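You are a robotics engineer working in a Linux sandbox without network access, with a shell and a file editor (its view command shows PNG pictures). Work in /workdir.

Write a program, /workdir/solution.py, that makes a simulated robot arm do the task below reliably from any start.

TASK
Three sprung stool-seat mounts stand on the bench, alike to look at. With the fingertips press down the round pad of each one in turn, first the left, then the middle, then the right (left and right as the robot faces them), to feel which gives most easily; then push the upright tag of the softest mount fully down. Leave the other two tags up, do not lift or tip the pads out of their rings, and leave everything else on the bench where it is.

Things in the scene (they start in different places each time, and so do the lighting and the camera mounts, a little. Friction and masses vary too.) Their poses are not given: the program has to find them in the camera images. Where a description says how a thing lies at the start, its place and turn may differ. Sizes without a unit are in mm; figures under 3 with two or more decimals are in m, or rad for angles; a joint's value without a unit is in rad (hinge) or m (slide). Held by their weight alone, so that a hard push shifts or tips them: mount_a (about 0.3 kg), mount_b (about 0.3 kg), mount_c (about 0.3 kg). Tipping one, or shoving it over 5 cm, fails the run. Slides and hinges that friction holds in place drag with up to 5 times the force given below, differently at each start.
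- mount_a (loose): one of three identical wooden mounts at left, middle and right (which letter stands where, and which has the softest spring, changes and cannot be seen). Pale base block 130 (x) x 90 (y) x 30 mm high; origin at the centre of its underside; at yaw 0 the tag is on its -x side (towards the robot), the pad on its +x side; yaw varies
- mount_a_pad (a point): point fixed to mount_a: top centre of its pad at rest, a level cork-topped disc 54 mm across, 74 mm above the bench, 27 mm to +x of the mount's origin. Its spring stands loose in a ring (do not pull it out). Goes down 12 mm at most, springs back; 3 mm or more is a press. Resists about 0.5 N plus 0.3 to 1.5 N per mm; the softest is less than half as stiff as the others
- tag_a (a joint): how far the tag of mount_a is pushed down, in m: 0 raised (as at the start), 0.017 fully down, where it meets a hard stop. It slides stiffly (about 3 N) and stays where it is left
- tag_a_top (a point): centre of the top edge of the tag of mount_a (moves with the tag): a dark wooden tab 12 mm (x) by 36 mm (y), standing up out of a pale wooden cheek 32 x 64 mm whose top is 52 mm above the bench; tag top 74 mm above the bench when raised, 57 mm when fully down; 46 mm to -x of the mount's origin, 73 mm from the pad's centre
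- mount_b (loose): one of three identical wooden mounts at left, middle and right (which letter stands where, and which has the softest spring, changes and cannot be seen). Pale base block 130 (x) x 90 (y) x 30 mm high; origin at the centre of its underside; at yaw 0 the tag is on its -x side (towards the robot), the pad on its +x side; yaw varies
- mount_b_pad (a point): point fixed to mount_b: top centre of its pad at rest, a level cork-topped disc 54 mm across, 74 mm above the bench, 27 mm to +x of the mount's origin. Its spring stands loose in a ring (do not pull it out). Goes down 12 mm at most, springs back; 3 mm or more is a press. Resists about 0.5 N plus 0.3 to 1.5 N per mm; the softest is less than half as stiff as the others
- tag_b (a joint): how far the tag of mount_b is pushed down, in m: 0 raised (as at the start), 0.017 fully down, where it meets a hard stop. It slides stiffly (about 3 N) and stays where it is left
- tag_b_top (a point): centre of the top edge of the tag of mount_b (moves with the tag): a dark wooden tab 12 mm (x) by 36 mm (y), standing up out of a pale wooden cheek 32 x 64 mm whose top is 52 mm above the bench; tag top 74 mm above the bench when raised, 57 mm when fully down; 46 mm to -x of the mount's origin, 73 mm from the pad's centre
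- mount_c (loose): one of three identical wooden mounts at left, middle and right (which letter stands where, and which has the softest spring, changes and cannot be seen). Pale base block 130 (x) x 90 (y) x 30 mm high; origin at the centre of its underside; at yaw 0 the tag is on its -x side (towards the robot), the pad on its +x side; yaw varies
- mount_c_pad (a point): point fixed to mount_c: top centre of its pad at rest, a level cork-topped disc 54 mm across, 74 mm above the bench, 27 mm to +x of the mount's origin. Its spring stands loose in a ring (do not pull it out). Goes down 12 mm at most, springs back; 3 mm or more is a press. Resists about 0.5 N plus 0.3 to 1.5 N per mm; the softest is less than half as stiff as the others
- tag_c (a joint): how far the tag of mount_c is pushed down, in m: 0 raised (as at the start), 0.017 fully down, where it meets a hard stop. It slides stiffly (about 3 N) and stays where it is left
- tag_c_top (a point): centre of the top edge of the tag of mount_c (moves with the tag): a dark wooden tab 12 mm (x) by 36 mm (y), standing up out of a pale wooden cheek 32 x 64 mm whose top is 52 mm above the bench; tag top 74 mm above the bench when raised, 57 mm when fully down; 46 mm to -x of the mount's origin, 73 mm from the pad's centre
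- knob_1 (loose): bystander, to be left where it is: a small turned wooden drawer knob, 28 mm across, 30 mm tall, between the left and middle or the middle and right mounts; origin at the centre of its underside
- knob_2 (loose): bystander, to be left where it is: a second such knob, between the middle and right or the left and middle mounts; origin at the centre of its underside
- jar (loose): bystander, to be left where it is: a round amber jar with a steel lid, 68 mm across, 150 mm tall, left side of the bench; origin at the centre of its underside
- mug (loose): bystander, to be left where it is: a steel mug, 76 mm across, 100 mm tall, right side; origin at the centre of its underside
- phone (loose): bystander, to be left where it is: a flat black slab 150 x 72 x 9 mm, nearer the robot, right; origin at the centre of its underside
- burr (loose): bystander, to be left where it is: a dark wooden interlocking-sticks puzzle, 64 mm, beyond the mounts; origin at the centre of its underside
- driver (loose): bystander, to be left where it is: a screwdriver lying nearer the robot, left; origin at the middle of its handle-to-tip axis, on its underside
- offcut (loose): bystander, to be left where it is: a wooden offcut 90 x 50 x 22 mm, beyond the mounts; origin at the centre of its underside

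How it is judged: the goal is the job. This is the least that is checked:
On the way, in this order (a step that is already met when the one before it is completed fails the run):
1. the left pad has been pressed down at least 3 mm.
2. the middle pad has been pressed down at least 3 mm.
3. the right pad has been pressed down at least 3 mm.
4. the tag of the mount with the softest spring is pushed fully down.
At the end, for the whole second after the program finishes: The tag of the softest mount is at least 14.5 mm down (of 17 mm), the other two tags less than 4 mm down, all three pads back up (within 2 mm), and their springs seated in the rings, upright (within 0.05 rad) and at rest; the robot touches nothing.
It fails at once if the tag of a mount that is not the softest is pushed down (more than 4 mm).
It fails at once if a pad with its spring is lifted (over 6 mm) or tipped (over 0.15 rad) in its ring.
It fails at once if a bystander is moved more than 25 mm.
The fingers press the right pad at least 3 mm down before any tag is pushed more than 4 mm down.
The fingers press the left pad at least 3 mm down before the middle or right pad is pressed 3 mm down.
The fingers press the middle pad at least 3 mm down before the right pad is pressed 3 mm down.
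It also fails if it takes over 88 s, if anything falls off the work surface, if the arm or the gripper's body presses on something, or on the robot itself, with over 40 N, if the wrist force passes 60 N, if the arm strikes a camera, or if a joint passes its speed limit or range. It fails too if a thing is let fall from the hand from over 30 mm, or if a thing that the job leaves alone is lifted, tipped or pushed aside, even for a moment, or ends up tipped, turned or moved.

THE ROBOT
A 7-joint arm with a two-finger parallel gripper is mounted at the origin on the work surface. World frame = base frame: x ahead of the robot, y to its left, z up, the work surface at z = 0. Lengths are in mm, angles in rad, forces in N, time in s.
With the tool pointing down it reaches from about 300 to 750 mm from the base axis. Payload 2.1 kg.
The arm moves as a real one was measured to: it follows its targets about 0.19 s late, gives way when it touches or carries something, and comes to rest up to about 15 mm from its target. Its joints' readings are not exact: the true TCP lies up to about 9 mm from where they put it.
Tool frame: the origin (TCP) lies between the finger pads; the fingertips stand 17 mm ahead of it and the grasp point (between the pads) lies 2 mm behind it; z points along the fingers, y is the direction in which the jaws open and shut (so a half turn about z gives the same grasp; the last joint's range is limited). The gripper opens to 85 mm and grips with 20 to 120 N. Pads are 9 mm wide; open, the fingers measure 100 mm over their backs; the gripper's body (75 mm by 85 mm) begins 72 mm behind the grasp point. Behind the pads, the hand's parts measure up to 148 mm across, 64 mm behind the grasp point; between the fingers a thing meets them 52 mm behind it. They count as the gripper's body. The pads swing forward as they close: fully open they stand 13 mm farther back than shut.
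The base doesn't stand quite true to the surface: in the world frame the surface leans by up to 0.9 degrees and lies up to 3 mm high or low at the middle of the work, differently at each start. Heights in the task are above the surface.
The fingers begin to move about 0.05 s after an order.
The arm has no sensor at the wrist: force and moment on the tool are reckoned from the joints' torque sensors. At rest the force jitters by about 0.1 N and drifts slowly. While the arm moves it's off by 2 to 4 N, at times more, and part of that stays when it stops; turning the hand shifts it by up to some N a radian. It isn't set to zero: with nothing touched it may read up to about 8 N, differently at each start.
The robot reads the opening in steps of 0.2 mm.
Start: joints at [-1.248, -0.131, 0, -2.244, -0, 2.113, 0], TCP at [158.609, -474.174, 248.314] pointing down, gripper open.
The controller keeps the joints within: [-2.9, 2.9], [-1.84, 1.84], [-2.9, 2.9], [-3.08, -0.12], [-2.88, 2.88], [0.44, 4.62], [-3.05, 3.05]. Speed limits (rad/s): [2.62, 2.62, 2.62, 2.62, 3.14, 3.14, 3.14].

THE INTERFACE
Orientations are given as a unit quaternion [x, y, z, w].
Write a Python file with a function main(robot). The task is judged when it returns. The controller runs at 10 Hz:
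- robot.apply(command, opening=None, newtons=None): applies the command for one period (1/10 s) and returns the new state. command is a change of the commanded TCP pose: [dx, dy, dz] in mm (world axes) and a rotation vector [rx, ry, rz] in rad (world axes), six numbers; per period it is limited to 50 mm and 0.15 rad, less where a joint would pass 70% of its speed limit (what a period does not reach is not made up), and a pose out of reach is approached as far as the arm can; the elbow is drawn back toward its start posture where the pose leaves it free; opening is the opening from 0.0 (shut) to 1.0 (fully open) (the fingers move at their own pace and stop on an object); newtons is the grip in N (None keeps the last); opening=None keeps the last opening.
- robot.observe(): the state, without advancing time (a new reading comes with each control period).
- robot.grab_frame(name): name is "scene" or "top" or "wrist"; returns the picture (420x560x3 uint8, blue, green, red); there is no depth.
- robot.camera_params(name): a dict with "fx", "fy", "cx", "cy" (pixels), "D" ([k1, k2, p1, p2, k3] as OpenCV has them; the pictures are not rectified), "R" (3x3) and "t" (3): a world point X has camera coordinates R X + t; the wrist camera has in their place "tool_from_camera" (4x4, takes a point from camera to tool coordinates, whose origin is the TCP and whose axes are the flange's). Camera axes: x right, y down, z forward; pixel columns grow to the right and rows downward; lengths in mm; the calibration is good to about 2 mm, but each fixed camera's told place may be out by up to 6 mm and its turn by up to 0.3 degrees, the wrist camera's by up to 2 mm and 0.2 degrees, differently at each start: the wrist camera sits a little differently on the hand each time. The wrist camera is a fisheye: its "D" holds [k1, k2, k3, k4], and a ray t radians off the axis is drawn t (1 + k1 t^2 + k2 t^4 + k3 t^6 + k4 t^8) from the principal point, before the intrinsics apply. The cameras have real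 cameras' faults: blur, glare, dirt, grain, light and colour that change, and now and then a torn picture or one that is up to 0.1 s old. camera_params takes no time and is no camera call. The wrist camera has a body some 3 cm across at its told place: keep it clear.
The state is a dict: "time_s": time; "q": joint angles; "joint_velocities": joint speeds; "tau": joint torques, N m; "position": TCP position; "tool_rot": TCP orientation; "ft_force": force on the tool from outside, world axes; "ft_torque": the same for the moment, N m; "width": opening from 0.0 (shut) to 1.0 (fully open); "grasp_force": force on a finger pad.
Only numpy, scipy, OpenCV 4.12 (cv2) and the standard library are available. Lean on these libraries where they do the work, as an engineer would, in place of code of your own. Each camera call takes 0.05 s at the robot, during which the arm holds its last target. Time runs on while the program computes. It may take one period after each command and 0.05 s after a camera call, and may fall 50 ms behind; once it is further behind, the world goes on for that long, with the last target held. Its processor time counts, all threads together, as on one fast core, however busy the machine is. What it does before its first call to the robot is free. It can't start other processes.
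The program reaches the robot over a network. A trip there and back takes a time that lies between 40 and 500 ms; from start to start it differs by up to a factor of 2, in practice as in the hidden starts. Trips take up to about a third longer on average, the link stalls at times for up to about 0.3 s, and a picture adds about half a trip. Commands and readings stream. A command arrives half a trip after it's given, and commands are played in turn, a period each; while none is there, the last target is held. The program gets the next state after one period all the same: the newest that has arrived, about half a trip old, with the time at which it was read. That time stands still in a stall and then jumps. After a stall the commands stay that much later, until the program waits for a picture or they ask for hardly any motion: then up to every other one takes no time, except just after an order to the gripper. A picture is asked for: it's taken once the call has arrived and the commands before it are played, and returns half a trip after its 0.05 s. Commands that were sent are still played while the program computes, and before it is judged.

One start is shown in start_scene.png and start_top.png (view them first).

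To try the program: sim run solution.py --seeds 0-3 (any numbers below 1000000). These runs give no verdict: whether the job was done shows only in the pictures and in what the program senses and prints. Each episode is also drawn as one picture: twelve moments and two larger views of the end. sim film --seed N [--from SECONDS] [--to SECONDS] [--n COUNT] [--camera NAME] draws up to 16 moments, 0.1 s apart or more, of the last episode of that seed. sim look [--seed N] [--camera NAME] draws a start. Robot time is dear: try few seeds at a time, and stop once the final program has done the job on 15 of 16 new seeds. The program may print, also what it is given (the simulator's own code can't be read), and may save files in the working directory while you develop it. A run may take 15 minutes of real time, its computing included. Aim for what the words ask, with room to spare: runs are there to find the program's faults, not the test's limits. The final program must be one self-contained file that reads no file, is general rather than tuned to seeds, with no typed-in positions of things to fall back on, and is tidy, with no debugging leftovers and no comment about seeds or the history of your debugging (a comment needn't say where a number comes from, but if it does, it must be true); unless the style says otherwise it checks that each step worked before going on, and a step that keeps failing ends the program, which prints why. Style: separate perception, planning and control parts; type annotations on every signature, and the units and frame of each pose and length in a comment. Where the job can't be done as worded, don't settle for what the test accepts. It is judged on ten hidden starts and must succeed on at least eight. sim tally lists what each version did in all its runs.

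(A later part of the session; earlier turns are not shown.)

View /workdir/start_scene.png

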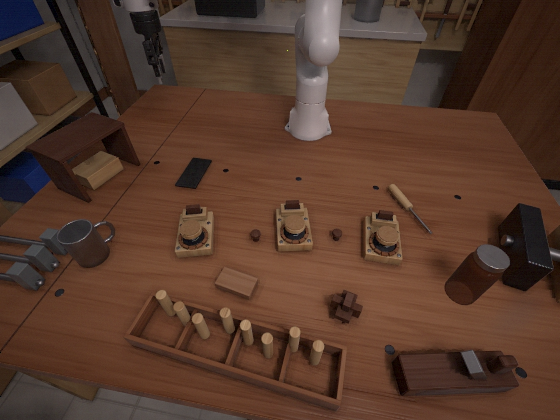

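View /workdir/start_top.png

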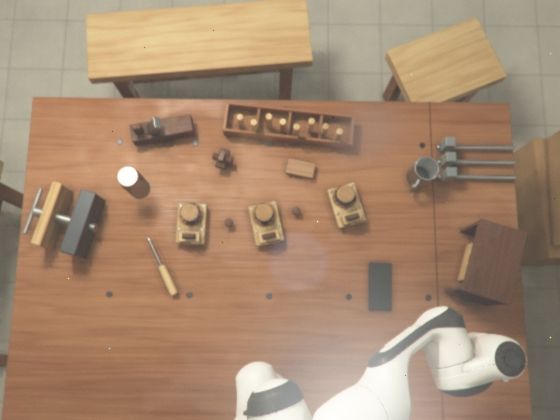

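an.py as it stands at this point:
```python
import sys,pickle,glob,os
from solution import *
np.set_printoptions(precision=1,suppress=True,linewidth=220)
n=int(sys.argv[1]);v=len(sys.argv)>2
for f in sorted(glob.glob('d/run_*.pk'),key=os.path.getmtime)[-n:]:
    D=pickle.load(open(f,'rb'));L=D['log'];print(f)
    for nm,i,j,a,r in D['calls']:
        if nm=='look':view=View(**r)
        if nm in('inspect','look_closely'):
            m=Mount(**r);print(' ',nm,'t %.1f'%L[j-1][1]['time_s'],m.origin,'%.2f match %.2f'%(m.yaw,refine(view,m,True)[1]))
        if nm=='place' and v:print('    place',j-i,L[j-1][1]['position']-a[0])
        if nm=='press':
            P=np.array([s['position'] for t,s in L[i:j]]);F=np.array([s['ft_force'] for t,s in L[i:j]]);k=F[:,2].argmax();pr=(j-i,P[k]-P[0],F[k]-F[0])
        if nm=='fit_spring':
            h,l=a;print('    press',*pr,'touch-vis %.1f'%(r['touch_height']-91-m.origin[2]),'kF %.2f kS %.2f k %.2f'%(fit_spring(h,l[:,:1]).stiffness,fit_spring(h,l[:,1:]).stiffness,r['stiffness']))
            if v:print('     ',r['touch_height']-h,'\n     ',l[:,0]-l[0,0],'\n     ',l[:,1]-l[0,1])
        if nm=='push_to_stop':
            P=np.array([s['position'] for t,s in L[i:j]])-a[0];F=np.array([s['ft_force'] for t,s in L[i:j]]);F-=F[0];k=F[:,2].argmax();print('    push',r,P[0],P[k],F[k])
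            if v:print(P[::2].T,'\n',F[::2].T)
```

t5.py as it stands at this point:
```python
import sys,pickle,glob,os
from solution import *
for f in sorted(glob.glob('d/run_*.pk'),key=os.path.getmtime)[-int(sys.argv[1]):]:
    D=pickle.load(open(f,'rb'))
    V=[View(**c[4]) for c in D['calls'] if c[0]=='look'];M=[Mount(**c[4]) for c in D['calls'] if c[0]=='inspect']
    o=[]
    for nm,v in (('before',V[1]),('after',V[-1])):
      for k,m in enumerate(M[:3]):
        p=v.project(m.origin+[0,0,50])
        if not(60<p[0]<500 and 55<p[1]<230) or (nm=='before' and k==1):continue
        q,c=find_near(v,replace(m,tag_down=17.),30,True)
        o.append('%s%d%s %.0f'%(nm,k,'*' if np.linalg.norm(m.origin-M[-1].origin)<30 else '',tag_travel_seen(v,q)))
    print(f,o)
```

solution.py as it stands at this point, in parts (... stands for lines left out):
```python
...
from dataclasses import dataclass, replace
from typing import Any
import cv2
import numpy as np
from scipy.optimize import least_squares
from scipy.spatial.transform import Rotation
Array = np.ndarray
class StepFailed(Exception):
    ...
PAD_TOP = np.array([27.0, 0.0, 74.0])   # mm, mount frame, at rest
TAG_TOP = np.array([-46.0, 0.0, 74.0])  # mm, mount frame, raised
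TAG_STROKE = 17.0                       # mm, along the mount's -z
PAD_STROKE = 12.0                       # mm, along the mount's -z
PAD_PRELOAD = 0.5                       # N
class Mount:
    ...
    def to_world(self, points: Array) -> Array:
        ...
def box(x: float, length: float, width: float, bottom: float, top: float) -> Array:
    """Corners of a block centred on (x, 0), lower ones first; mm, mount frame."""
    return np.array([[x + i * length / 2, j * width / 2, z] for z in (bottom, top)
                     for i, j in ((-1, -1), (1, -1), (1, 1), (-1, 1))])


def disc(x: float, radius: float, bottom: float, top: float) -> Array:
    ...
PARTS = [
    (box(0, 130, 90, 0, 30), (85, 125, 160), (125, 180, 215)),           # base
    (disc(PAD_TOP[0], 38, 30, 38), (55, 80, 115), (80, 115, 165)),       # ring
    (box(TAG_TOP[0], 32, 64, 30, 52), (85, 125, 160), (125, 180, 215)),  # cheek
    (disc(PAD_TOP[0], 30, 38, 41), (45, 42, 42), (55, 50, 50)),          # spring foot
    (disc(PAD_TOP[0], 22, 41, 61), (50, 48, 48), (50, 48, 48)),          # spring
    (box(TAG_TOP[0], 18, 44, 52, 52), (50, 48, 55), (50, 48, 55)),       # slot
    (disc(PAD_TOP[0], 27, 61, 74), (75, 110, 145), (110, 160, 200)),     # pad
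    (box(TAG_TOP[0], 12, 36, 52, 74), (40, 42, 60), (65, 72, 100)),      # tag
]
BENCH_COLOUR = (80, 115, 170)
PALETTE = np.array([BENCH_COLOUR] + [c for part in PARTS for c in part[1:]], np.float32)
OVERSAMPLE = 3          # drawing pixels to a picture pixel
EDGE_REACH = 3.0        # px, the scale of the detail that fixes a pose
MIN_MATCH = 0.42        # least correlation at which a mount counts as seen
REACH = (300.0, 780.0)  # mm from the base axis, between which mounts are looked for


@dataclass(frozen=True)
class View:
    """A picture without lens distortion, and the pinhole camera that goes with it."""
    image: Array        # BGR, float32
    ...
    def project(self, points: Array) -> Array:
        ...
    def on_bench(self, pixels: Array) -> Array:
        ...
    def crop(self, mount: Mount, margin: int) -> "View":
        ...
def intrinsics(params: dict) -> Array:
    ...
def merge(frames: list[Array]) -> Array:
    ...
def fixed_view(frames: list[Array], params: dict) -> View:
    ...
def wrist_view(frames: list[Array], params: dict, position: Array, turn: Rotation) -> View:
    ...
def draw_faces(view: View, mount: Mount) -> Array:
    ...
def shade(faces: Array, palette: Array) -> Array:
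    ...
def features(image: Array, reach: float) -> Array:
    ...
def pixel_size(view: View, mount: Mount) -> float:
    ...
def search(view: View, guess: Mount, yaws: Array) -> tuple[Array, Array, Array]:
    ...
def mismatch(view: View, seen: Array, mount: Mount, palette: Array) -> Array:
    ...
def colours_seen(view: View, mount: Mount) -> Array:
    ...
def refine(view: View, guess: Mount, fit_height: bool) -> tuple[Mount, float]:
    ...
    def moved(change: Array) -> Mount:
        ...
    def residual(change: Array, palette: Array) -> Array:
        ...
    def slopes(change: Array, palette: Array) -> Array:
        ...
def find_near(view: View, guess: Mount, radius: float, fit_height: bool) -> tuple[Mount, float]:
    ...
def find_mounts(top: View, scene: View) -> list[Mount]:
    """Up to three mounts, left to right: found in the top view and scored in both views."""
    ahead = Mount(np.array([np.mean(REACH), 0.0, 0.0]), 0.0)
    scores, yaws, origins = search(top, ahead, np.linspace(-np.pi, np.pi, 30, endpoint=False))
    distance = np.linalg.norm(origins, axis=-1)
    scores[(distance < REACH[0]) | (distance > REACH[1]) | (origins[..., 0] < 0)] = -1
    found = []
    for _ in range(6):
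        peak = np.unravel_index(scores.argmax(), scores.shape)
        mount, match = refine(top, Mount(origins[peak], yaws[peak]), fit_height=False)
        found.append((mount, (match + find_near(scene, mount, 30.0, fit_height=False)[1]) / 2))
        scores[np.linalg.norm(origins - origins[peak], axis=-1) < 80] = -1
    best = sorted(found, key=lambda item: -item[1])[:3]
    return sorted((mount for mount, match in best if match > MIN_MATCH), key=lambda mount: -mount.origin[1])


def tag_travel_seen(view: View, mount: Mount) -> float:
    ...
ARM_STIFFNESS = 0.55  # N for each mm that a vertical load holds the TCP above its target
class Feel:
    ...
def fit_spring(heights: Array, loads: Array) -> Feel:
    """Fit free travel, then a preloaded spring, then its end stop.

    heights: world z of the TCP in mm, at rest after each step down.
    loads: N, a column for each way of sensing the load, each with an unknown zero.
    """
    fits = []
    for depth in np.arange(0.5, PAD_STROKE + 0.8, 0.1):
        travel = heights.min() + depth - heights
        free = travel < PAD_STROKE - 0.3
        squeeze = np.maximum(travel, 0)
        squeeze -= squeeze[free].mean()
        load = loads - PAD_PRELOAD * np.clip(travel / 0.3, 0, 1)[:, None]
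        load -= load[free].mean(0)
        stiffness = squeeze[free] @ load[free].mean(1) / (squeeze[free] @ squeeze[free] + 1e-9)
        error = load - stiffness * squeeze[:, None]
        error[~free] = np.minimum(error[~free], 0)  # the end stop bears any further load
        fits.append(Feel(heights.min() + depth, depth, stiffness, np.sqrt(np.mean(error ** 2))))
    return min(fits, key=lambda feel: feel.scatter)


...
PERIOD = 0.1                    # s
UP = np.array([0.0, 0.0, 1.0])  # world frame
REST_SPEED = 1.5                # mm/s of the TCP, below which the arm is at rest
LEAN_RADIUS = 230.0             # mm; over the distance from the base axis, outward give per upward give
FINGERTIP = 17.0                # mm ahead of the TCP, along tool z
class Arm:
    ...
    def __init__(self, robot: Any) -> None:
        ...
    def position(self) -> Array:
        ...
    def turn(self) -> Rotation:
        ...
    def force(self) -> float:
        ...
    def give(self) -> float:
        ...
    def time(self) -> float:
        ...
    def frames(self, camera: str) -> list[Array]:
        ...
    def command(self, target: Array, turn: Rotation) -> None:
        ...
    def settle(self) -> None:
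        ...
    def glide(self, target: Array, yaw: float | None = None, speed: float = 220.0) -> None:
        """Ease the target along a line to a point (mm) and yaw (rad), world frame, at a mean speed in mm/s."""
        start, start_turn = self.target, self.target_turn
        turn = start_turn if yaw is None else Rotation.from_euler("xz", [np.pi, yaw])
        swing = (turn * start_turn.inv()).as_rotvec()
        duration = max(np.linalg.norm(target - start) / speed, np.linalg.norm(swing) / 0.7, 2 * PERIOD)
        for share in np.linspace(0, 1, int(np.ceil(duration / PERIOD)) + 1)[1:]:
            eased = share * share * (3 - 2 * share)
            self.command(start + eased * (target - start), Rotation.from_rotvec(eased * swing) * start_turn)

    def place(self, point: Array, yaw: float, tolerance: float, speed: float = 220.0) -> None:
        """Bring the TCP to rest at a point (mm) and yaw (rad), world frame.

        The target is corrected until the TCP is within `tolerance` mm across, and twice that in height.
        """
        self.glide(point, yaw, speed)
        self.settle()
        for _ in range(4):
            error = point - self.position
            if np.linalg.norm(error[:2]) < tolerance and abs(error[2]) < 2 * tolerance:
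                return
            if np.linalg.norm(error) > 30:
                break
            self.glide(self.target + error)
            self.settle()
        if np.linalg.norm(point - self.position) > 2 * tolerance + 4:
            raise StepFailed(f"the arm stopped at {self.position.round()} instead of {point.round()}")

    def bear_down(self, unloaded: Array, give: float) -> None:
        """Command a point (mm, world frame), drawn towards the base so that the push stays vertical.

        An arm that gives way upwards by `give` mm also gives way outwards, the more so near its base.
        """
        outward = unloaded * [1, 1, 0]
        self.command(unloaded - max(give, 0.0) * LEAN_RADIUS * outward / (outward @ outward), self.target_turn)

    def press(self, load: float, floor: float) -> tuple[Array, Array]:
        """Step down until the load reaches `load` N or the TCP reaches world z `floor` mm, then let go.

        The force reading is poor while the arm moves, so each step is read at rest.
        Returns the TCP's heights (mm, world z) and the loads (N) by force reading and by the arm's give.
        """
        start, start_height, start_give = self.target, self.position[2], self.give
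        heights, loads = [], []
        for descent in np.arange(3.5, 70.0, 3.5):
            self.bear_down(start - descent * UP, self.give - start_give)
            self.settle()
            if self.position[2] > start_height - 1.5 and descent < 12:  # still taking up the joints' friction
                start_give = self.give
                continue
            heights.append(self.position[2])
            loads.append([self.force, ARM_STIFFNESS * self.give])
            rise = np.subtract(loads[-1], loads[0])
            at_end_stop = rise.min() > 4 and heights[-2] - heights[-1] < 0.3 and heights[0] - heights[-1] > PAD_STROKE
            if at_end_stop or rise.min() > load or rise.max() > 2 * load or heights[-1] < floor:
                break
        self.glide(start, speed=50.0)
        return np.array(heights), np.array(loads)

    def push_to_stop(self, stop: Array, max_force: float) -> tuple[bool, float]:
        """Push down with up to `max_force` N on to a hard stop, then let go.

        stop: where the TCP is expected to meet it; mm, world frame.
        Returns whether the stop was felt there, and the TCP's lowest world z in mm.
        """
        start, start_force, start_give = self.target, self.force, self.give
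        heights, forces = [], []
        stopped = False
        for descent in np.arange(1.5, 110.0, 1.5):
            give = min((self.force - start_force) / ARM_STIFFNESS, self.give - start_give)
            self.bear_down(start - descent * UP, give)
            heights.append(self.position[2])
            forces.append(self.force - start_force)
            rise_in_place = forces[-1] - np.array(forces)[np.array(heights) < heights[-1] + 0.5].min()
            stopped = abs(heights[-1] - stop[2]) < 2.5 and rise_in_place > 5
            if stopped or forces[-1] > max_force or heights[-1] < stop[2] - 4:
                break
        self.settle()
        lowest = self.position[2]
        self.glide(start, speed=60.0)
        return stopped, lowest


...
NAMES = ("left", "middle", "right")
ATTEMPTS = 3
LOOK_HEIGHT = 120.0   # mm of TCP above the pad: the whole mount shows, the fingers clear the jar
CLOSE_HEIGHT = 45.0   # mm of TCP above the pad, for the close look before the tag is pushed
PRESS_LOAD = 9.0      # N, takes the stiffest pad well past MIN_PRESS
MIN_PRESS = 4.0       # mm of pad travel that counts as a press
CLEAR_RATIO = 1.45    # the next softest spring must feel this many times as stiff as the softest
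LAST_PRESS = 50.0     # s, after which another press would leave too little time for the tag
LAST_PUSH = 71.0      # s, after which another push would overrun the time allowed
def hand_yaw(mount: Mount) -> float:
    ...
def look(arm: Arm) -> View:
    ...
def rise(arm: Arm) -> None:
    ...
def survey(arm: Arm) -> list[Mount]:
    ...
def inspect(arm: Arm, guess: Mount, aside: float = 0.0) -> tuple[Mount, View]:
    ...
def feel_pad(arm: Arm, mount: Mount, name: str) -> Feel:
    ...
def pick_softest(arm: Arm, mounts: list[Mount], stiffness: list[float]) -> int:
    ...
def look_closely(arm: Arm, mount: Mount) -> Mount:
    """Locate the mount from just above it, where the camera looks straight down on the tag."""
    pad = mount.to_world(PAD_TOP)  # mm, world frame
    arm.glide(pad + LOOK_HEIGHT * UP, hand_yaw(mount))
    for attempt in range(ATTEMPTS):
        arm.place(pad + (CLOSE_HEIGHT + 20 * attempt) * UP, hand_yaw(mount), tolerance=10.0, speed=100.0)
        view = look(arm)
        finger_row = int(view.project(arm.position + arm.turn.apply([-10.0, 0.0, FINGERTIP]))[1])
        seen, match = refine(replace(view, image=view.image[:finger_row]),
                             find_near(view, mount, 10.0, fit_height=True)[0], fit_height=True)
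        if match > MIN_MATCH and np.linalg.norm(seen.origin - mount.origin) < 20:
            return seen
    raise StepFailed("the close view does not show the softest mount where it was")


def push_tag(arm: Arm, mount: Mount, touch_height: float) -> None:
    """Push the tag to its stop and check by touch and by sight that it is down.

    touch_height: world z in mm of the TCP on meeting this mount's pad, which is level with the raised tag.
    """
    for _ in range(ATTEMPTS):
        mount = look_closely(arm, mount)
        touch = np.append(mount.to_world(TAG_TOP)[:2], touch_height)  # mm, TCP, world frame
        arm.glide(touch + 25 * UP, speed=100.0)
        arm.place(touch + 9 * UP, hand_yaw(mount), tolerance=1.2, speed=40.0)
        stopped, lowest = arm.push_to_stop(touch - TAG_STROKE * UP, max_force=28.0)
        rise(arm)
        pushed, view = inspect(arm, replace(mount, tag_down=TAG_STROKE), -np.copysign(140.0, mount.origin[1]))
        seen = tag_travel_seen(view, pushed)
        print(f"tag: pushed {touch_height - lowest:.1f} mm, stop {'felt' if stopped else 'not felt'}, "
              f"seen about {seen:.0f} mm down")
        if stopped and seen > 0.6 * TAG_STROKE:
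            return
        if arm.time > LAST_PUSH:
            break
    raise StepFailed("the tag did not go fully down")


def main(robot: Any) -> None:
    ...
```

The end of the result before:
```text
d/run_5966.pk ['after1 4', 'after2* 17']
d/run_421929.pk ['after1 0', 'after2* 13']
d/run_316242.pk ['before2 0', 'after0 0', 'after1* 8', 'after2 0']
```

```bash
cd /workdir; sed -i 's/seen > 0.6 \* TAG_STROKE/seen >= TAG_STROKE \/ 2/' solution.py; cat solution.py tail.txt > dbg.py; sim run dbg.py --seeds 7-11; python3 an.py 5; OMP_NUM_THREADS=1 python3 t5.py 5
```

```text
seed 7: ran (66.76 s, 1.75 s of it while the program computed)
  peaks (forces smoothed over 0.04 s; joint_speed as a share of its limit): {'wrist_N': 17.23, 'joint_speed': 0.33}
  printed:
    left pad: 12.4 mm down, 0.36 N/mm, scatter 0.25 N
    middle pad: 10.5 mm down, 0.86 N/mm, scatter 0.21 N
    right pad: 7.9 mm down, 1.12 N/mm, scatter 0.22 N
    tag: pushed 18.4 mm, stop felt, seen about 13 mm down
    Done: the left mount is the softest and its tag is down.
    id 586827
seed 8: ran (61.58 s, 1.74 s of it while the program computed)
  peaks (forces smoothed over 0.04 s; joint_speed as a share of its limit): {'wrist_N': 17.58, 'joint_speed': 0.24}
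  printed:
    left pad: 12.2 mm down, 0.34 N/mm, scatter 0.27 N
    middle pad: 11.2 mm down, 0.83 N/mm, scatter 0.28 N
    right pad: 8.1 mm down, 1.22 N/mm, scatter 0.24 N
    tag: pushed 17.3 mm, stop felt, seen about 13 mm down
    Done: the left mount is the softest and its tag is down.
    id 555028
seed 9: ran (59.53 s, 1.93 s of it while the program computed)
  peaks (forces smoothed over 0.04 s; joint_speed as a share of its limit): {'wrist_N': 14.39, 'joint_speed': 0.45}
  printed:
    left pad: 12.5 mm down, 0.36 N/mm, scatter 0.27 N
    middle pad: 10.3 mm down, 0.92 N/mm, scatter 0.23 N
    right pad: 7.6 mm down, 1.29 N/mm, scatter 0.21 N
    tag: pushed 17.3 mm, stop felt, seen about 17 mm down
    Done: the left mount is the softest and its tag is down.
    id 63436
seed 10: ran (56.82 s, 1.97 s of it while the program computed)
  peaks (forces smoothed over 0.04 s; joint_speed as a share of its limit): {'wrist_N': 22.34, 'joint_speed': 0.34}
  printed:
    left pad: 11.6 mm down, 0.86 N/mm, scatter 0.33 N
    middle pad: 7.9 mm down, 1.21 N/mm, scatter 0.24 N
    right pad: 12.7 mm down, 0.46 N/mm, scatter 0.29 N
    tag: pushed 17.6 mm, stop felt, seen about 17 mm down
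    Done: the right mount is the softest and its tag is down.
    id 501408
seed 11: ran (65.06 s, 1.87 s of it while the program computed)
  peaks (forces smoothed over 0.04 s; joint_speed as a share of its limit): {'wrist_N': 18.25, 'joint_speed': 0.27}
  printed:
    left pad: 8.3 mm down, 1.21 N/mm, scatter 0.24 N
    middle pad: 11.4 mm down, 0.87 N/mm, scatter 0.42 N
    right pad: 12.7 mm down, 0.32 N/mm, scatter 0.24 N
    tag: pushed 18.7 mm, stop felt, seen about 17 mm down
    Done: the right mount is the softest and its tag is down.
    id 101814
seed 7 drawn, picture: /workdir/pics/film_22_7.png
seed 8 drawn, picture: /workdir/pics/film_22_8.png
seed 9 drawn, picture: /workdir/pics/film_22_9.png
seed 10 drawn, picture: /workdir/pics/film_22_10.png
seed 11 drawn, picture: /workdir/pics/film_22_11.png
5 run
d/run_501408.pk
  inspect t 7.6 [533.  136.3  -1.4] -0.22 match 0.75
    press 68 [  0.4  -1.3 -18.6] [-1.2  0.7 12.1] touch-vis 5.8 kF 0.89 kS 0.83 k 0.86
  inspect t 19.2 [ 587.5 -139.2   -1.1] 0.19 match 0.76
    press 68 [  0.9   1.5 -17. ] [ 0.2  1.1 10.2] touch-vis 3.5 kF 1.14 kS 1.28 k 1.21
  inspect t 30.7 [ 566.6 -327.1   -1.6] -0.30 match 0.77
    press 75 [  0.4   0.2 -21.3] [-1.6  2.  11.2] touch-vis 3.8 kF 0.50 kS 0.43 k 0.46
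  look_closely t 42.8 [ 567.1 -324.8    0.7] -0.30 match 0.64
    push (np.True_, np.float64(75.60600615163233)) [-1.   0.6 25.8] [-0.8  0.6 -0.6] [-2.5  3.6 21.1]
  inspect t 54.7 [ 567.4 -326.6    3.9] -0.30 match 0.70
d/run_63436.pk
  inspect t 7.4 [621.2 109.4  -3.4] -0.28 match 0.70
    press 76 [ -0.4  -0.  -21.4] [-0.6 -2.6  8.2] touch-vis 3.5 kF 0.29 kS 0.43 k 0.36
  inspect t 19.5 [611.7 -95.5  -2.8] 0.33 match 0.69
    press 76 [ -0.4  -0.  -19.4] [-1.  -0.3 11.3] touch-vis 3.7 kF 0.97 kS 0.87 k 0.92
  inspect t 31.6 [ 541.  -263.8    0.5] 0.41 match 0.71
    press 76 [  0.1   1.2 -18.1] [ 0.1  1.6 10.3] touch-vis 2.0 kF 1.29 kS 1.26 k 1.29
  look_closely t 45.4 [620.2 111.4  -0.4] -0.27 match 0.54
    push (np.True_, np.float64(73.83450059366719)) [-0.8 -0.5 25.8] [-0.1 -0.3 -0.2] [-5.  -2.1 11.8]
  inspect t 57.4 [620.6 108.6  -4. ] -0.29 match 0.64
d/run_555028.pk
  inspect t 7.2 [579.5 185.9  -1.7] -0.03 match 0.73
    press 73 [  0.7   0.4 -21.2] [-2.  -1.3  6.3] touch-vis 3.2 kF 0.26 kS 0.41 k 0.34
  inspect t 20.4 [668.4 -90.8  -0.7] -0.34 match 0.74
    press 74 [ -0.2   0.  -20.9] [-0.3  0.8  9.7] touch-vis 2.7 kF 0.74 kS 0.90 k 0.83
  inspect t 33.2 [ 440.2 -333.2   -0.6] -0.32 match 0.70
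    press 69 [  1.3   1.2 -17.6] [-2.4  0.3  9.5] touch-vis 3.3 kF 1.21 kS 1.24 k 1.22
  look_closely t 47.7 [578.4 188.1   0.8] -0.02 match 0.58
    push (np.True_, np.float64(75.20425812910946)) [-0.8 -0.3 25.8] [-0.1  0.4 -0.3] [-4.  -2.5 16.3]
  inspect t 59.5 [580.2 185.2  -2. ] -0.02 match 0.66
d/run_586827.pk
  inspect t 7.7 [555.7 226.8   4. ] -0.04 match 0.66
    press 86 [  0.2   0.2 -21.9] [-0.6 -1.5  7.8] touch-vis 3.6 kF 0.32 kS 0.41 k 0.36
  inspect t 22.0 [557.8 -31.4   2.9] 0.34 match 0.70
    press 84 [  1.    1.1 -22.4] [-1.8  0.8 10.3] touch-vis 1.3 kF 0.89 kS 0.82 k 0.86
  inspect t 36.9 [ 658.6 -227.1    2.4] -0.05 match 0.70
    press 79 [  0.3  -0.1 -18.7] [-2.7 -0.2  9.7] touch-vis 1.1 kF 1.11 kS 1.13 k 1.12
  look_closely t 52.2 [553.6 227.9   2.7] -0.04 match 0.51
    push (np.True_, np.float64(80.23004172568865)) [-0.2 -0.1 26. ] [ 0.2  0.7 -1.4] [-4.1 -3.  17.4]
  inspect t 64.6 [555.2 224.9   4.7] -0.04 match 0.70
d/run_101814.pk
  inspect t 6.0 [505.6 193.5  -3.6] -0.21 match 0.72
    press 85 [ -1.6   0.1 -22.3] [-1.7 -1.3 10. ] touch-vis 1.9 kF 1.21 kS 1.19 k 1.21
  inspect t 22.0 [549.  -69.7  -2.1] -0.21 match 0.71
    press 84 [ -0.9   1.4 -24.6] [-3.  -0.3 13. ] touch-vis 2.5 kF 0.97 kS 0.78 k 0.87
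  inspect t 36.3 [ 466.2 -281.1   -2.7] -0.68 match 0.70
    press 86 [  1.1   1.  -22.8] [-1.1 -1.6  8. ] touch-vis 3.8 kF 0.28 kS 0.39 k 0.32
  look_closely t 50.2 [ 466.9 -278.6   -0.5] -0.68 match 0.59
    push (np.True_, np.float64(73.44096955878751)) [-0.9  0.7 25.8] [ 0.   0.6 -1.7] [-3.8  1.7 18. ]
  inspect t 62.9 [ 467.3 -279.7    1. ] -0.68 match 0.65
d/run_501408.pk ['before2* 0', 'after1 0', 'after2* 13']
d/run_63436.pk ['before2 0', 'after0* 17', 'after1 4', 'after2 0']
d/run_555028.pk ['after0* 17']
d/run_586827.pk ['before2 4', 'after0* 13', 'after1 0']
d/run_101814.pk ['before2* 0', 'after1 0', 'after2* 17']
```

```bash
cd /workdir; python3 - <<'E'
s=open('solution.py').read()
def R(a,b):
    global s
    assert s.count(a)==1,a
    s=s.replace(a,b)
R("        fits.append(Feel(heights.min() + depth, depth,","        pressed = min(depth, PAD_STROKE)  # anything beyond the stroke is the contact yielding\n        fits.append(Feel(heights.min() + pressed, pressed,")
R("abs(heights[-1] - stop[2]) < 2.5","-3.5 < heights[-1] - stop[2] < 2.5")
R("if match > MIN_MATCH and np.linalg.norm(seen","if match > MIN_CLOSE_MATCH and np.linalg.norm(seen")
R("REACH = (300.0","MIN_CLOSE_MATCH = 0.3   # the same from close by, where grain and screws that are not drawn show\nREACH = (300.0")
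R('''    """Corners of a block''','''    """Corners of a block''')
R("    found = []\n","    found: list[tuple[Mount, float]] = []\n")
R("        start, start_turn = self.target, self.target_turn\n","        start, start_turn = self.target, self.target_turn  # mm and axes, world frame\n")
R("            error = point - self.position\n","            error = point - self.position  # mm, world frame\n")
R("np.arange(3.5, 70.0, 3.5):","np.arange(3.5, 70.0, 3.5):  # mm of the target, along world -z")
R("np.arange(1.5, 110.0, 1.5):","np.arange(1.5, 110.0, 1.5):  # mm of the target, along world -z")
R("PAD_STROKE + 0.8, 0.1):","PAD_STROKE + 0.8, 0.1):  # mm along world -z, from first touch to the last step")
R("        outward = unloaded * [1, 1, 0]","        outward = unloaded * [1, 1, 0]  # mm from the base axis, world frame")
open('solution.py','w').write(s)
E
sim film --seed 11 --from 53 --to 60 --n 6 --camera wrist; sed -n '195,$p' solution.py
```

```text
picture: /workdir/pics/part_0_11.png
    return (seen / (np.linalg.norm(seen) + 1e-6) - drawn / (np.linalg.norm(drawn) + 1e-6)).ravel()


def colours_seen(view: View, mount: Mount) -> Array:
    """The palette that explains the view best, drawn weakly towards the rough one."""
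    shares = shade(draw_faces(view, mount), np.eye(len(PALETTE))).reshape(-1, len(PALETTE)).astype(float)
    pixels = view.image.reshape(-1, 3)
    prior = PALETTE * pixels.mean(0) / (shares @ PALETTE).mean(0)
    weight = 0.002 * len(pixels)
    return np.linalg.solve(shares.T @ shares + weight * np.eye(len(PALETTE)), shares.T @ pixels + weight * prior)


def refine(view: View, guess: Mount, fit_height: bool) -> tuple[Mount, float]:
    """Fit the mount's pose to the view. Returns it and the correlation with the rough drawing."""
    size = pixel_size(view, guess)
    view = view.crop(guess, margin=6)
    seen = features(view.image, EDGE_REACH)
    steps = np.array([0.5 * size, 0.5 * size, 0.012 * size, 3.0])[:4 if fit_height else 3]

    def moved(change: Array) -> Mount:
        """The guess moved in x, y (mm), yaw (rad) and z (mm), world frame, counted in steps."""
        x, y, yaw, z = np.append(change * steps, 0.0)[:4]
        return Mount(guess.origin + [x, y, z], guess.yaw + yaw, guess.tag_down)

    def residual(change: Array, palette: Array) -> Array:
        return mismatch(view, seen, moved(change), palette).astype(float)

    def slopes(change: Array, palette: Array) -> Array:
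        return np.column_stack([residual(change + d / 2, palette) - residual(change - d / 2, palette)
                                for d in np.eye(len(steps))])

    best = np.zeros(len(steps))
    for _ in range(2):
        best = least_squares(residual, best, slopes, args=(colours_seen(view, moved(best)),),
                             method="dogbox", x_scale=4.0, ftol=3e-3, max_nfev=5).x
    return moved(best), float(1 - np.sum(residual(best, PALETTE) ** 2) / 2)


def find_near(view: View, guess: Mount, radius: float, fit_height: bool) -> tuple[Mount, float]:
    """The mount within about `radius` mm of the guess, and how well it matches."""
    window = view.crop(guess, int((radius + 45) / pixel_size(view, guess)))
    scores, yaws, origins = search(window, guess, guess.yaw + np.array([-0.1, 0.0, 0.1]))
    peak = np.unravel_index(scores.argmax(), scores.shape)
    return refine(view, replace(guess, origin=origins[peak], yaw=yaws[peak]), fit_height)


def find_mounts(top: View, scene: View) -> list[Mount]:
    """Up to three mounts, left to right: found in the top view and scored in both views."""
    ahead = Mount(np.array([np.mean(REACH), 0.0, 0.0]), 0.0)
    scores, yaws, origins = search(top, ahead, np.linspace(-np.pi, np.pi, 30, endpoint=False))
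    distance = np.linalg.norm(origins, axis=-1)
    scores[(distance < REACH[0]) | (distance > REACH[1]) | (origins[..., 0] < 0)] = -1
    found: list[tuple[Mount, float]] = []
    for _ in range(6):
        peak = np.unravel_index(scores.argmax(), scores.shape)
        mount, match = refine(top, Mount(origins[peak], yaws[peak]), fit_height=False)
        found.append((mount, (match + find_near(scene, mount, 30.0, fit_height=False)[1]) / 2))
        scores[np.linalg.norm(origins - origins[peak], axis=-1) < 80] = -1
    best = sorted(found, key=lambda item: -item[1])[:3]
    return sorted((mount for mount, match in best if match > MIN_MATCH), key=lambda mount: -mount.origin[1])


def tag_travel_seen(view: View, mount: Mount) -> float:
    """Roughly how far the tag is down (mm, along the mount's -z), from a slanting view."""
    window = view.crop(mount, margin=6)
    seen = features(window.image, EDGE_REACH)
    trials = [refine(view, replace(mount, tag_down=down), fit_height=True)[0]
              for down in np.linspace(0.0, TAG_STROKE, 5)]
    errors = [np.sum(mismatch(window, seen, trial, colours_seen(window, trial)) ** 2) for trial in trials]
    return trials[int(np.argmin(errors))].tag_down


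# ----------------------------------------------------------------------------
# Perception: a spring's stiffness from the readings of a press
# ----------------------------------------------------------------------------

ARM_STIFFNESS = 0.55  # N for each mm that a vertical load holds the TCP above its target


@dataclass(frozen=True)
class Feel:
    touch_height: float  # mm, world z of the TCP where the fingertips meet the pad
    depth: float         # mm that the pad went down
    stiffness: float     # N/mm
    scatter: float       # N, rms distance of the readings from the fitted spring


def fit_spring(heights: Array, loads: Array) -> Feel:
    """Fit free travel, then a preloaded spring, then its end stop.

    heights: world z of the TCP in mm, at rest after each step down.
    loads: N, a column for each way of sensing the load, each with an unknown zero.
    """
    fits = []
    for depth in np.arange(0.5, PAD_STROKE + 0.8, 0.1):  # mm along world -z, from first touch to the last step
        travel = heights.min() + depth - heights
        free = travel < PAD_STROKE - 0.3
        squeeze = np.maximum(travel, 0)
        squeeze -= squeeze[free].mean()
        load = loads - PAD_PRELOAD * np.clip(travel / 0.3, 0, 1)[:, None]
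        load -= load[free].mean(0)
        stiffness = squeeze[free] @ load[free].mean(1) / (squeeze[free] @ squeeze[free] + 1e-9)
        error = load - stiffness * squeeze[:, None]
        error[~free] = np.minimum(error[~free], 0)  # the end stop bears any further load
        pressed = min(depth, PAD_STROKE)  # anything beyond the stroke is the contact yielding
        fits.append(Feel(heights.min() + pressed, pressed, stiffness, np.sqrt(np.mean(error ** 2))))
    return min(fits, key=lambda feel: feel.scatter)


# ----------------------------------------------------------------------------
# Control
# ----------------------------------------------------------------------------

PERIOD = 0.1                    # s
UP = np.array([0.0, 0.0, 1.0])  # world frame
REST_SPEED = 1.5                # mm/s of the TCP, below which the arm is at rest
LEAN_RADIUS = 230.0             # mm; over the distance from the base axis, outward give per upward give
FINGERTIP = 17.0                # mm ahead of the TCP, along tool z


class Arm:
    """Moves the shut hand, pointing down, and keeps track of its commanded pose."""

    def __init__(self, robot: Any) -> None:
        self.robot = robot
        self.state = robot.observe()
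        self.target = self.position.copy()  # mm, commanded TCP, world frame
        self.target_turn = self.turn        # commanded tool axes, world frame
        self.trip = 0.0                     # s, the network's round trip

    @property
    def position(self) -> Array:
        """The TCP in mm, world frame."""
        return np.asarray(self.state["position"], float)

    @property
    def turn(self) -> Rotation:
        """The tool's axes in the world frame."""
        return Rotation.from_quat(self.state["tool_rot"])

    @property
    def force(self) -> float:
        """The force on the tool along world z, in N, with an unknown zero."""
        return float(self.state["ft_force"][2])

    @property
    def give(self) -> float:
        """How far the TCP is above its target, in mm along world z."""
        return float(self.position[2] - self.target[2])

    @property
    def time(self) -> float:
        """The time of the newest reading, in s."""
        return float(self.state["time_s"])

    def frames(self, camera: str) -> list[Array]:
        """Three pictures; the time they take also tells the network's round trip."""
        frames, times = [], []
        for _ in range(3):
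            frames.append(self.robot.grab_frame(camera))
            self.state = self.robot.observe()
            times.append(self.time)
        self.trip = float(np.clip((np.diff(times).min() - 0.05) / 1.5, 0.04, 0.7))
        return frames

    def command(self, target: Array, turn: Rotation) -> None:
        """Command a TCP pose (mm, world frame) for one period."""
        change = np.concatenate([target - self.target, (turn * self.target_turn.inv()).as_rotvec()])
        self.state = self.robot.apply(change, opening=0.0, newtons=60.0)
        self.target, self.target_turn = target, turn

    def settle(self) -> None:
        """Hold the target until fresh readings show the TCP at rest."""
        earliest = self.time + 0.35 + self.trip
        for _ in range(30):
            time, position = self.time, self.position
            self.command(self.target, self.target_turn)
            gap = self.time - time
            if gap > 1.5 * PERIOD:  # the link stalled, so the commands are late too
                earliest += gap
            if self.time > earliest and np.linalg.norm(self.position - position) < REST_SPEED * gap:
                return

    def glide(self, target: Array, yaw: float | None = None, speed: float = 220.0) -> None:
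        """Ease the target along a line to a point (mm) and yaw (rad), world frame, at a mean speed in mm/s."""
        start, start_turn = self.target, self.target_turn  # mm and axes, world frame
        turn = start_turn if yaw is None else Rotation.from_euler("xz", [np.pi, yaw])
        swing = (turn * start_turn.inv()).as_rotvec()
        duration = max(np.linalg.norm(target - start) / speed, np.linalg.norm(swing) / 0.7, 2 * PERIOD)
        for share in np.linspace(0, 1, int(np.ceil(duration / PERIOD)) + 1)[1:]:
            eased = share * share * (3 - 2 * share)
            self.command(start + eased * (target - start), Rotation.from_rotvec(eased * swing) * start_turn)

    def place(self, point: Array, yaw: float, tolerance: float, speed: float = 220.0) -> None:
        """Bring the TCP to rest at a point (mm) and yaw (rad), world frame.

        The target is corrected until the TCP is within `tolerance` mm across, and twice that in height.
        """
        self.glide(point, yaw, speed)
        self.settle()
        for _ in range(4):
            error = point - self.position  # mm, world frame
            if np.linalg.norm(error[:2]) < tolerance and abs(error[2]) < 2 * tolerance:
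                return
            if np.linalg.norm(error) > 30:
                break
            self.glide(self.target + error)
            self.settle()
        if np.linalg.norm(point - self.position) > 2 * tolerance + 4:
            raise StepFailed(f"the arm stopped at {self.position.round()} instead of {point.round()}")

    def bear_down(self, unloaded: Array, give: float) -> None:
        """Command a point (mm, world frame), drawn towards the base so that the push stays vertical.

        An arm that gives way upwards by `give` mm also gives way outwards, the more so near its base.
        """
        outward = unloaded * [1, 1, 0]  # mm from the base axis, world frame
        self.command(unloaded - max(give, 0.0) * LEAN_RADIUS * outward / (outward @ outward), self.target_turn)

    def press(self, load: float, floor: float) -> tuple[Array, Array]:
        """Step down until the load reaches `load` N or the TCP reaches world z `floor` mm, then let go.

        The force reading is poor while the arm moves, so each step is read at rest.
        Returns the TCP's heights (mm, world z) and the loads (N) by force reading and by the arm's give.
        """
        start, start_height, start_give = self.target, self.position[2], self.give
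        heights, loads = [], []
        for descent in np.arange(3.5, 70.0, 3.5):  # mm of the target, along world -z
            self.bear_down(start - descent * UP, self.give - start_give)
            self.settle()
            if self.position[2] > start_height - 1.5 and descent < 12:  # still taking up the joints' friction
                start_give = self.give
                continue
            heights.append(self.position[2])
            loads.append([self.force, ARM_STIFFNESS * self.give])
            rise = np.subtract(loads[-1], loads[0])
            at_end_stop = rise.min() > 4 and heights[-2] - heights[-1] < 0.3 and heights[0] - heights[-1] > PAD_STROKE
            if at_end_stop or rise.min() > load or rise.max() > 2 * load or heights[-1] < floor:
                break
        self.glide(start, speed=50.0)
        return np.array(heights), np.array(loads)

    def push_to_stop(self, stop: Array, max_force: float) -> tuple[bool, float]:
        """Push down with up to `max_force` N on to a hard stop, then let go.

        stop: where the TCP is expected to meet it; mm, world frame.
        Returns whether the stop was felt there, and the TCP's lowest world z in mm.
        """
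        start, start_force, start_give = self.target, self.force, self.give
        heights, forces = [], []
        stopped = False
        for descent in np.arange(1.5, 110.0, 1.5):  # mm of the target, along world -z
            give = min((self.force - start_force) / ARM_STIFFNESS, self.give - start_give)
            self.bear_down(start - descent * UP, give)
            heights.append(self.position[2])
            forces.append(self.force - start_force)
            rise_in_place = forces[-1] - np.array(forces)[np.array(heights) < heights[-1] + 0.5].min()
            stopped = -3.5 < heights[-1] - stop[2] < 2.5 and rise_in_place > 5
            if stopped or forces[-1] > max_force or heights[-1] < stop[2] - 4:
                break
        self.settle()
        lowest = self.position[2]
        self.glide(start, speed=60.0)
        return stopped, lowest


# ----------------------------------------------------------------------------
# Planning
# ----------------------------------------------------------------------------

NAMES = ("left", "middle", "right")
ATTEMPTS = 3
LOOK_HEIGHT = 120.0   # mm of TCP above the pad: the whole mount shows, the fingers clear the jar
CLOSE_HEIGHT = 45.0   # mm of TCP above the pad, for the close look before the tag is pushed
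PRESS_LOAD = 9.0      # N, takes the stiffest pad well past MIN_PRESS
MIN_PRESS = 4.0       # mm of pad travel that counts as a press
CLEAR_RATIO = 1.45    # the next softest spring must feel this many times as stiff as the softest
LAST_PRESS = 50.0     # s, after which another press would leave too little time for the tag
LAST_PUSH = 71.0      # s, after which another push would overrun the time allowed


def hand_yaw(mount: Mount) -> float:
    """The yaw (rad, world) that lines the jaws up with the tag, with the camera on the robot's side."""
    return (mount.yaw + np.pi / 2) % np.pi - np.pi / 2


def look(arm: Arm) -> View:
    """The wrist camera's view from where the arm rests."""
    frames = arm.frames("wrist")
    return wrist_view(frames, arm.robot.camera_params("wrist"), arm.position, arm.turn)


def rise(arm: Arm) -> None:
    """Go straight up to the height at which the hand travels."""
    arm.glide(arm.target + max(PAD_TOP[2] + LOOK_HEIGHT - arm.target[2], 0.0) * UP, speed=150.0)


def survey(arm: Arm) -> list[Mount]:
    """The three mounts, left to right, from the fixed cameras."""
    for _ in range(ATTEMPTS):
        top, scene = (fixed_view(arm.frames(name), arm.robot.camera_params(name)) for name in ("top", "scene"))
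        mounts = find_mounts(top, scene)
        if len(mounts) == 3:
            return mounts
    raise StepFailed(f"the fixed cameras show {len(mounts)} mounts instead of three")


def inspect(arm: Arm, guess: Mount, aside: float = 0.0) -> tuple[Mount, View]:
    """Hover over the pad, `aside` mm along the mount's y, and locate the mount with the wrist camera."""
    for attempt in range(ATTEMPTS):
        arm.place(guess.to_world(PAD_TOP + [12 * attempt, aside, LOOK_HEIGHT]), hand_yaw(guess), tolerance=20.0)
        view = look(arm)
        mount, match = find_near(view, guess, 30.0, fit_height=True)
        if match > MIN_MATCH and np.linalg.norm(mount.origin - guess.origin) < 45:
            return mount, view
    raise StepFailed(f"the wrist camera shows no mount near {guess.origin.round()}")


def feel_pad(arm: Arm, mount: Mount, name: str) -> Feel:
    """From above the mount, press its pad, check that it went down, and rise again."""
    touch = mount.to_world(PAD_TOP) + FINGERTIP * UP  # mm, TCP, world frame
    for attempt in range(ATTEMPTS):
        arm.place(touch + (14 + 6 * attempt) * UP, hand_yaw(mount), tolerance=4.0, speed=90.0)
        heights, loads = arm.press(PRESS_LOAD + 2 * attempt, floor=touch[2] - PAD_STROKE - 12)
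        feel = fit_spring(heights, loads)
        print(f"{name} pad: {feel.depth:.1f} mm down, {feel.stiffness:.2f} N/mm, scatter {feel.scatter:.2f} N")
        if feel.depth > MIN_PRESS and feel.stiffness > 0.12 and feel.scatter < 1.0:
            rise(arm)
            return feel
    raise StepFailed(f"the {name} pad does not give like a spring")


def pick_softest(arm: Arm, mounts: list[Mount], stiffness: list[float]) -> int:
    """The index of the softest mount, given each one's N/mm; a close call is felt again."""
    readings = [[value] for value in stiffness]
    while True:
        means = [np.mean(values) for values in readings]
        softest, runner_up = np.argsort(means)[:2]
        if means[runner_up] > CLEAR_RATIO * means[softest]:
            return int(softest)
        if arm.time > LAST_PRESS:
            raise StepFailed(f"no pad is clearly the softest: {np.round(means, 2)} N/mm")
        again = min(softest, runner_up, key=lambda index: len(readings[index]))
        readings[again].append(feel_pad(arm, inspect(arm, mounts[again])[0], NAMES[again]).stiffness)


def look_closely(arm: Arm, mount: Mount) -> Mount:
    """Locate the mount from just above it, where the camera looks straight down on the tag."""
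    pad = mount.to_world(PAD_TOP)  # mm, world frame
    arm.glide(pad + LOOK_HEIGHT * UP, hand_yaw(mount))
    for attempt in range(ATTEMPTS):
        arm.place(pad + (CLOSE_HEIGHT + 20 * attempt) * UP, hand_yaw(mount), tolerance=10.0, speed=100.0)
        view = look(arm)
        finger_row = int(view.project(arm.position + arm.turn.apply([-10.0, 0.0, FINGERTIP]))[1])
        seen, match = refine(replace(view, image=view.image[:finger_row]),
                             find_near(view, mount, 10.0, fit_height=True)[0], fit_height=True)
        if match > MIN_CLOSE_MATCH and np.linalg.norm(seen.origin - mount.origin) < 20:
            return seen
    raise StepFailed("the close view does not show the softest mount where it was")


def push_tag(arm: Arm, mount: Mount, touch_height: float) -> None:
    """Push the tag to its stop and check by touch and by sight that it is down.

    touch_height: world z in mm of the TCP on meeting this mount's pad, which is level with the raised tag.
    """
    for _ in range(ATTEMPTS):
        mount = look_closely(arm, mount)
        touch = np.append(mount.to_world(TAG_TOP)[:2], touch_height)  # mm, TCP, world frame
        arm.glide(touch + 25 * UP, speed=100.0)
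        arm.place(touch + 9 * UP, hand_yaw(mount), tolerance=1.2, speed=40.0)
        stopped, lowest = arm.push_to_stop(touch - TAG_STROKE * UP, max_force=28.0)
        rise(arm)
        pushed, view = inspect(arm, replace(mount, tag_down=TAG_STROKE), -np.copysign(140.0, mount.origin[1]))
        seen = tag_travel_seen(view, pushed)
        print(f"tag: pushed {touch_height - lowest:.1f} mm, stop {'felt' if stopped else 'not felt'}, "
              f"seen about {seen:.0f} mm down")
        if stopped and seen >= TAG_STROKE / 2:
            return
        if arm.time > LAST_PUSH:
            break
    raise StepFailed("the tag did not go fully down")


def main(robot: Any) -> None:
    """Press the left, middle and right pads, then push down the tag of the softest mount."""
    arm = Arm(robot)
    try:
        mounts, feels = [], []
        for name, guess in zip(NAMES, survey(arm)):
            mounts.append(inspect(arm, guess)[0])
            feels.append(feel_pad(arm, mounts[-1], name))
        softest = pick_softest(arm, mounts, [feel.stiffness for feel in feels])
        push_tag(arm, mounts[softest], feels[softest].touch_height)
        print(f"Done: the {NAMES[softest]} mount is the softest and its tag is down.")
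    except StepFailed as failure:
        print(f"Stopped: {failure}.")
        rise(arm)
        arm.settle()
```

View /workdir/pics/part_0_11.png

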